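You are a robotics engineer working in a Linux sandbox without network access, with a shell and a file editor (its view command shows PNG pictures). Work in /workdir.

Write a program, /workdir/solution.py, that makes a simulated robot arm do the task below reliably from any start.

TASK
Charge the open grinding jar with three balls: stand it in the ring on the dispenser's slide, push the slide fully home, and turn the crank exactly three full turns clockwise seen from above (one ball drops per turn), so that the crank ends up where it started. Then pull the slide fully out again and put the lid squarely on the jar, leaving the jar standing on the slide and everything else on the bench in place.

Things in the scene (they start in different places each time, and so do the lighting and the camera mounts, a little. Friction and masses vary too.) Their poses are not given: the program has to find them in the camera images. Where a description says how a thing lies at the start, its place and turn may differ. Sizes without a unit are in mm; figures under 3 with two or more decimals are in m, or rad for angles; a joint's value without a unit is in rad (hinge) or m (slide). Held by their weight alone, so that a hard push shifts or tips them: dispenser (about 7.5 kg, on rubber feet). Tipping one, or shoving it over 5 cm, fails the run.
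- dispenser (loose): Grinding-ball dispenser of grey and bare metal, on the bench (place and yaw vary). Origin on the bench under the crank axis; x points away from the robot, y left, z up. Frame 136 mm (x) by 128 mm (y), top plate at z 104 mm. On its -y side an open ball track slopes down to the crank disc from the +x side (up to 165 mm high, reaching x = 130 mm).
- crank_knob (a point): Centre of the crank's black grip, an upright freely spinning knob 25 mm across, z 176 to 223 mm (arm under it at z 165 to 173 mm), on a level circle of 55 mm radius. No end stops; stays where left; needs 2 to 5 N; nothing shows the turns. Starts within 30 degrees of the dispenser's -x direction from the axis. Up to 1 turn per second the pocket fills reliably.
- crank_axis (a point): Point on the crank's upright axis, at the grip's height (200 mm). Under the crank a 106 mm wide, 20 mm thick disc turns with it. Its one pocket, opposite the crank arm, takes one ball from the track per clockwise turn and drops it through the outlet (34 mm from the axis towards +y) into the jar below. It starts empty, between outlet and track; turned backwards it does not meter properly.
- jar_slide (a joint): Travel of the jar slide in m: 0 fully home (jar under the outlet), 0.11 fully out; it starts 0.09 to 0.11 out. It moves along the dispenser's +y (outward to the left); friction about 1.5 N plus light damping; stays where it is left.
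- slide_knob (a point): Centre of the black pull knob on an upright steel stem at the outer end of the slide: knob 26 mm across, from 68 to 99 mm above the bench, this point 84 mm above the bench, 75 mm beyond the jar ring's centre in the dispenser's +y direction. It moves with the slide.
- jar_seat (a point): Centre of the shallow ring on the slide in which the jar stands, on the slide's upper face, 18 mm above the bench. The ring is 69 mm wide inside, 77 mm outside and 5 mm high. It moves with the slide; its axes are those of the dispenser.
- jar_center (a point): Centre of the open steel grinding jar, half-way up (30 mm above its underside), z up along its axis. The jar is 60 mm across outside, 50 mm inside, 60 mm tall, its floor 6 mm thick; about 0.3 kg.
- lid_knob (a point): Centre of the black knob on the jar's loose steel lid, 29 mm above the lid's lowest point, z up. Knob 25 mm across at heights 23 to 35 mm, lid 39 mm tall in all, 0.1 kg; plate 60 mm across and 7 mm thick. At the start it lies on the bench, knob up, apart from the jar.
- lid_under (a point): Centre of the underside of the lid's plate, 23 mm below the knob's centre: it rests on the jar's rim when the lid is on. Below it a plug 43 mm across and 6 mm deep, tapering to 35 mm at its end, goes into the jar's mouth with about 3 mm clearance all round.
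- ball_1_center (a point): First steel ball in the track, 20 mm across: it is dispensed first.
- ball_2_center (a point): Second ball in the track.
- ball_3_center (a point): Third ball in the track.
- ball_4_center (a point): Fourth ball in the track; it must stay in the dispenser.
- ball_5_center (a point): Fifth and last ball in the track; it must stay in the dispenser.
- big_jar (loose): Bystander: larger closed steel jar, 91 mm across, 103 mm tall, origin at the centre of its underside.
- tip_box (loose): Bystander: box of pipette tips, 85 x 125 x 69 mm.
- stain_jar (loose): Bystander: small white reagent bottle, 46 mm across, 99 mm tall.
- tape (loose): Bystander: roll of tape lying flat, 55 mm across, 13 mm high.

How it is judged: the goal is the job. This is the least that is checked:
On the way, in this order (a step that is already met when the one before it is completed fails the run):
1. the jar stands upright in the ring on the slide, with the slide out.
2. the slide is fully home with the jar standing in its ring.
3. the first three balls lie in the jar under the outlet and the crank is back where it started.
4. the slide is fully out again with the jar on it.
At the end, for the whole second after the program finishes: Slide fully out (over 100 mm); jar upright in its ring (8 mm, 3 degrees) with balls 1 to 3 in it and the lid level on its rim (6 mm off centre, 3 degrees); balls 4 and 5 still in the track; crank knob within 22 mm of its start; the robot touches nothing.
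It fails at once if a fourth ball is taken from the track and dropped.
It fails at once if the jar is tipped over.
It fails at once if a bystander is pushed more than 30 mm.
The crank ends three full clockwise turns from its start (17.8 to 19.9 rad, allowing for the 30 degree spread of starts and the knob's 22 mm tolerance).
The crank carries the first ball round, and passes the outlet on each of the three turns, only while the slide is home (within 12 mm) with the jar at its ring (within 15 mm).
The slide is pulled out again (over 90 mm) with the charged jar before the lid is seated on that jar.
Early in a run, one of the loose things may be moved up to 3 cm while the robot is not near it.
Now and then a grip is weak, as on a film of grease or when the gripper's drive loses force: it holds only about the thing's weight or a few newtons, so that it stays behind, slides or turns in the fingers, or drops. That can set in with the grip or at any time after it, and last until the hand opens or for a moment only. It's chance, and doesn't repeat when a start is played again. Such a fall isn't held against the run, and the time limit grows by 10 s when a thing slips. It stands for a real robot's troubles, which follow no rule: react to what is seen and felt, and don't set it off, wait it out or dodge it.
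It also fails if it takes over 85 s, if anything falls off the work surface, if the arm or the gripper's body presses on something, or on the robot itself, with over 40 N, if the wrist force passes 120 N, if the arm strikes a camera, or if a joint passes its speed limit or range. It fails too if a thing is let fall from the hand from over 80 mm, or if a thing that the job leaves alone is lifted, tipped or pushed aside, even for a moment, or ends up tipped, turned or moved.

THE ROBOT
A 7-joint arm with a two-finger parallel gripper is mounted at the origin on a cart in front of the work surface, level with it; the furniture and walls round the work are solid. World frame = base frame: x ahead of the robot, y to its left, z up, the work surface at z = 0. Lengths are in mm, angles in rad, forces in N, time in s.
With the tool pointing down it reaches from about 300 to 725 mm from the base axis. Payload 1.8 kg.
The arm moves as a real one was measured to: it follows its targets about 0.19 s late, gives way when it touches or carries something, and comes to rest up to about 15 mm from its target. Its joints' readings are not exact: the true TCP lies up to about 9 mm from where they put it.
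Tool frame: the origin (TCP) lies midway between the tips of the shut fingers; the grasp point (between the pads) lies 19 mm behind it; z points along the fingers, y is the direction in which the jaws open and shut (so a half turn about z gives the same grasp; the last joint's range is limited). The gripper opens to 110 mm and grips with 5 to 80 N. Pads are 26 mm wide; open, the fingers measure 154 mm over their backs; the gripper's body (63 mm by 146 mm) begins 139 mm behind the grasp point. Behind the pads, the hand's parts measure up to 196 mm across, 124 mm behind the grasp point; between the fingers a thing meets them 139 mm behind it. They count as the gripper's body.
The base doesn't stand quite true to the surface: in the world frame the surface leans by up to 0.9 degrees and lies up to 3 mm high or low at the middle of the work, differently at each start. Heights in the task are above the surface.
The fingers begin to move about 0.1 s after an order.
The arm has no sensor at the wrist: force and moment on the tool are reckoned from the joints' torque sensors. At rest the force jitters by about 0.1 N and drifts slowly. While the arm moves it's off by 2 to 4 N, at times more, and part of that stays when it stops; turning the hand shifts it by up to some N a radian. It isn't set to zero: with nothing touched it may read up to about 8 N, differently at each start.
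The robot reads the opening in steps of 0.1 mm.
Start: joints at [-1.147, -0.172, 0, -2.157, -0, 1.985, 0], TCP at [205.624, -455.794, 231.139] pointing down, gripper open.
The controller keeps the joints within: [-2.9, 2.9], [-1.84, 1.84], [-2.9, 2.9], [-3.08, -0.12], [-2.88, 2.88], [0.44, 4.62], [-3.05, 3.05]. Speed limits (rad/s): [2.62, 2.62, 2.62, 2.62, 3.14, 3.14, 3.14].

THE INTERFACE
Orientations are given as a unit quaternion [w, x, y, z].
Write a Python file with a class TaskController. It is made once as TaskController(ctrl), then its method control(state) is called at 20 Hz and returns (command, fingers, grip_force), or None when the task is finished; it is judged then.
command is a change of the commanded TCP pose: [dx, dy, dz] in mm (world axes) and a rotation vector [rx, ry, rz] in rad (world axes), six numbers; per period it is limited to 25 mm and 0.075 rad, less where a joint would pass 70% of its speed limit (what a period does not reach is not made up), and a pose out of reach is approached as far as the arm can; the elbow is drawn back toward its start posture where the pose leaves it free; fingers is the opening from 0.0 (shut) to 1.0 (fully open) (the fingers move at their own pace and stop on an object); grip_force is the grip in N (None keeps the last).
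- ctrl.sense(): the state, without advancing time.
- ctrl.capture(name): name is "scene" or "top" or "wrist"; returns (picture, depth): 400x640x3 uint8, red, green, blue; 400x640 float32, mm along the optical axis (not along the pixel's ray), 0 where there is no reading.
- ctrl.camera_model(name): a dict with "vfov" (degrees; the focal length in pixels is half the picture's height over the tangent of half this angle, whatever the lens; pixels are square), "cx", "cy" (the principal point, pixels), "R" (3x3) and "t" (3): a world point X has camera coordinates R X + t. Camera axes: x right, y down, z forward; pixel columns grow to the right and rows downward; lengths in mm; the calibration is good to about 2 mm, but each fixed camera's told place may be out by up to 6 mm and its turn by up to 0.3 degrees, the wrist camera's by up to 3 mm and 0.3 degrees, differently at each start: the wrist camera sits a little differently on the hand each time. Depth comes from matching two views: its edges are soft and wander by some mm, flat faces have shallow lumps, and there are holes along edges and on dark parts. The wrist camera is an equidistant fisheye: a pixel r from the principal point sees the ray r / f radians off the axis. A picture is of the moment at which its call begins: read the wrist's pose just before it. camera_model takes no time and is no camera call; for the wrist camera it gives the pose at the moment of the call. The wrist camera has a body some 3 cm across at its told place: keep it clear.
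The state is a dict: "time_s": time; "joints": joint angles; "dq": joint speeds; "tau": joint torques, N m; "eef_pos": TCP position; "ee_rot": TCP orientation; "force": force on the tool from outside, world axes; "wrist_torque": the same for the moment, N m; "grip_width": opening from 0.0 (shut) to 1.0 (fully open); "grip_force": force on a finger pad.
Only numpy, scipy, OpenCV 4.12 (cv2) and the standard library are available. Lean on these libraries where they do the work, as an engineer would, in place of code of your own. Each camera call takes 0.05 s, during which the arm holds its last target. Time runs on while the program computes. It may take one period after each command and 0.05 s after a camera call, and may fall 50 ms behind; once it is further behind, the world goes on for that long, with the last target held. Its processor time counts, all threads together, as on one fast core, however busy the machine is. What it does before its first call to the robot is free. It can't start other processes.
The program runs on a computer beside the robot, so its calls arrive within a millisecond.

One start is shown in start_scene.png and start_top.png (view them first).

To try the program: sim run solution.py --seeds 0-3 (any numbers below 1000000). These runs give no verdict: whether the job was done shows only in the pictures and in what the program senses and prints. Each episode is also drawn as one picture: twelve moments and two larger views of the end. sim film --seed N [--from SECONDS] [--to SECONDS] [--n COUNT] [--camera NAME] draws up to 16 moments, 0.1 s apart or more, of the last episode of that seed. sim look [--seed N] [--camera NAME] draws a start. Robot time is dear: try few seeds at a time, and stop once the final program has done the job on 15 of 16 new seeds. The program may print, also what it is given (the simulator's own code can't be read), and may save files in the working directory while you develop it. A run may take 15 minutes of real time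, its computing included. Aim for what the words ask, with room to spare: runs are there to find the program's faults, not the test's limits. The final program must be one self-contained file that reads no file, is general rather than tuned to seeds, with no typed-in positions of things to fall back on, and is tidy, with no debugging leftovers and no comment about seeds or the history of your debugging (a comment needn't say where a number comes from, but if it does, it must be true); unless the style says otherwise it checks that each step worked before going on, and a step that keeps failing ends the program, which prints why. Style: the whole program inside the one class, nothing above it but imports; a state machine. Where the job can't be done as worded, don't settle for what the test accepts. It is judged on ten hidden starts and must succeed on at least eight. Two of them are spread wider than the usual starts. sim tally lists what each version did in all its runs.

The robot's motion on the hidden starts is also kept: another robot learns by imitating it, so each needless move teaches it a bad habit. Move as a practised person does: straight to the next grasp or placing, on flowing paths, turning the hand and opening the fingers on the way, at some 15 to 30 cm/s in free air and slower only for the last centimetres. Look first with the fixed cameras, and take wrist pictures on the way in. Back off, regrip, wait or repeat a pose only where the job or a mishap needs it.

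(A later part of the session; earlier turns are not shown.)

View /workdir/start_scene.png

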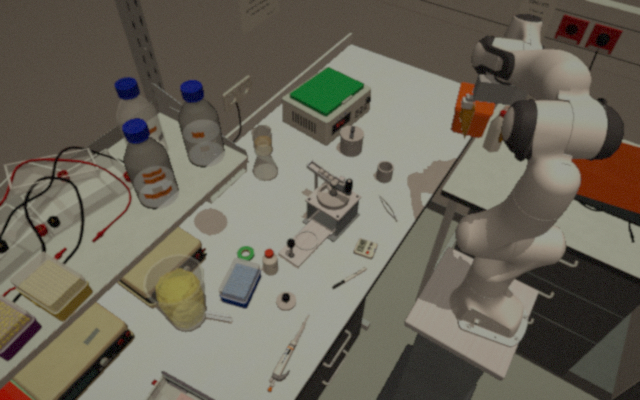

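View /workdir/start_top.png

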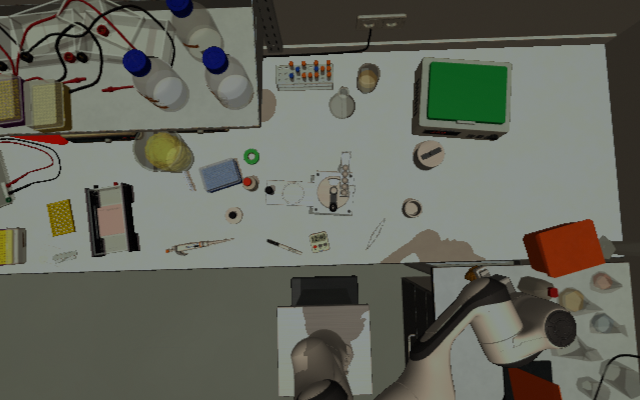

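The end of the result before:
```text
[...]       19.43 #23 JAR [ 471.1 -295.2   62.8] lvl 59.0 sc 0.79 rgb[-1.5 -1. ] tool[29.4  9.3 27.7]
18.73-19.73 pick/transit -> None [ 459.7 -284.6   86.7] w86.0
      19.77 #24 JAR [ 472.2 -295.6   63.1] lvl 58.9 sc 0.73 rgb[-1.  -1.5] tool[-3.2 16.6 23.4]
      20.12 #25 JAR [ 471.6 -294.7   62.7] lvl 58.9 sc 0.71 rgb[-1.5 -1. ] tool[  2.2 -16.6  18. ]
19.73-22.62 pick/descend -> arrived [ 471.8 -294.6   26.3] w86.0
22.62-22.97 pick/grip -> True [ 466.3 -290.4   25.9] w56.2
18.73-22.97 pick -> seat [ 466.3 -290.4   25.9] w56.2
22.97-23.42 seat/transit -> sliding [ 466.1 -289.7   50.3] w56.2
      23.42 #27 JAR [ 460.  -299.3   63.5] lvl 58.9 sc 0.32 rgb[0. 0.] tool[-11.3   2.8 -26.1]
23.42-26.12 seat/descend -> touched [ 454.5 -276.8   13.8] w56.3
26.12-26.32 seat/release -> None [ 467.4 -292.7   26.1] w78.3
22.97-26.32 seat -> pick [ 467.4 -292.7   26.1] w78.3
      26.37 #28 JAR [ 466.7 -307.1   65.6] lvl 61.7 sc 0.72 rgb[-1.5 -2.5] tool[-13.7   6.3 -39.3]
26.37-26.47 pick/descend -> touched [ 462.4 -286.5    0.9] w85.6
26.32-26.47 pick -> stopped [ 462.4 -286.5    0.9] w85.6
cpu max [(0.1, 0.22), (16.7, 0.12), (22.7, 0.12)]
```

View /workdir/pics/p.png

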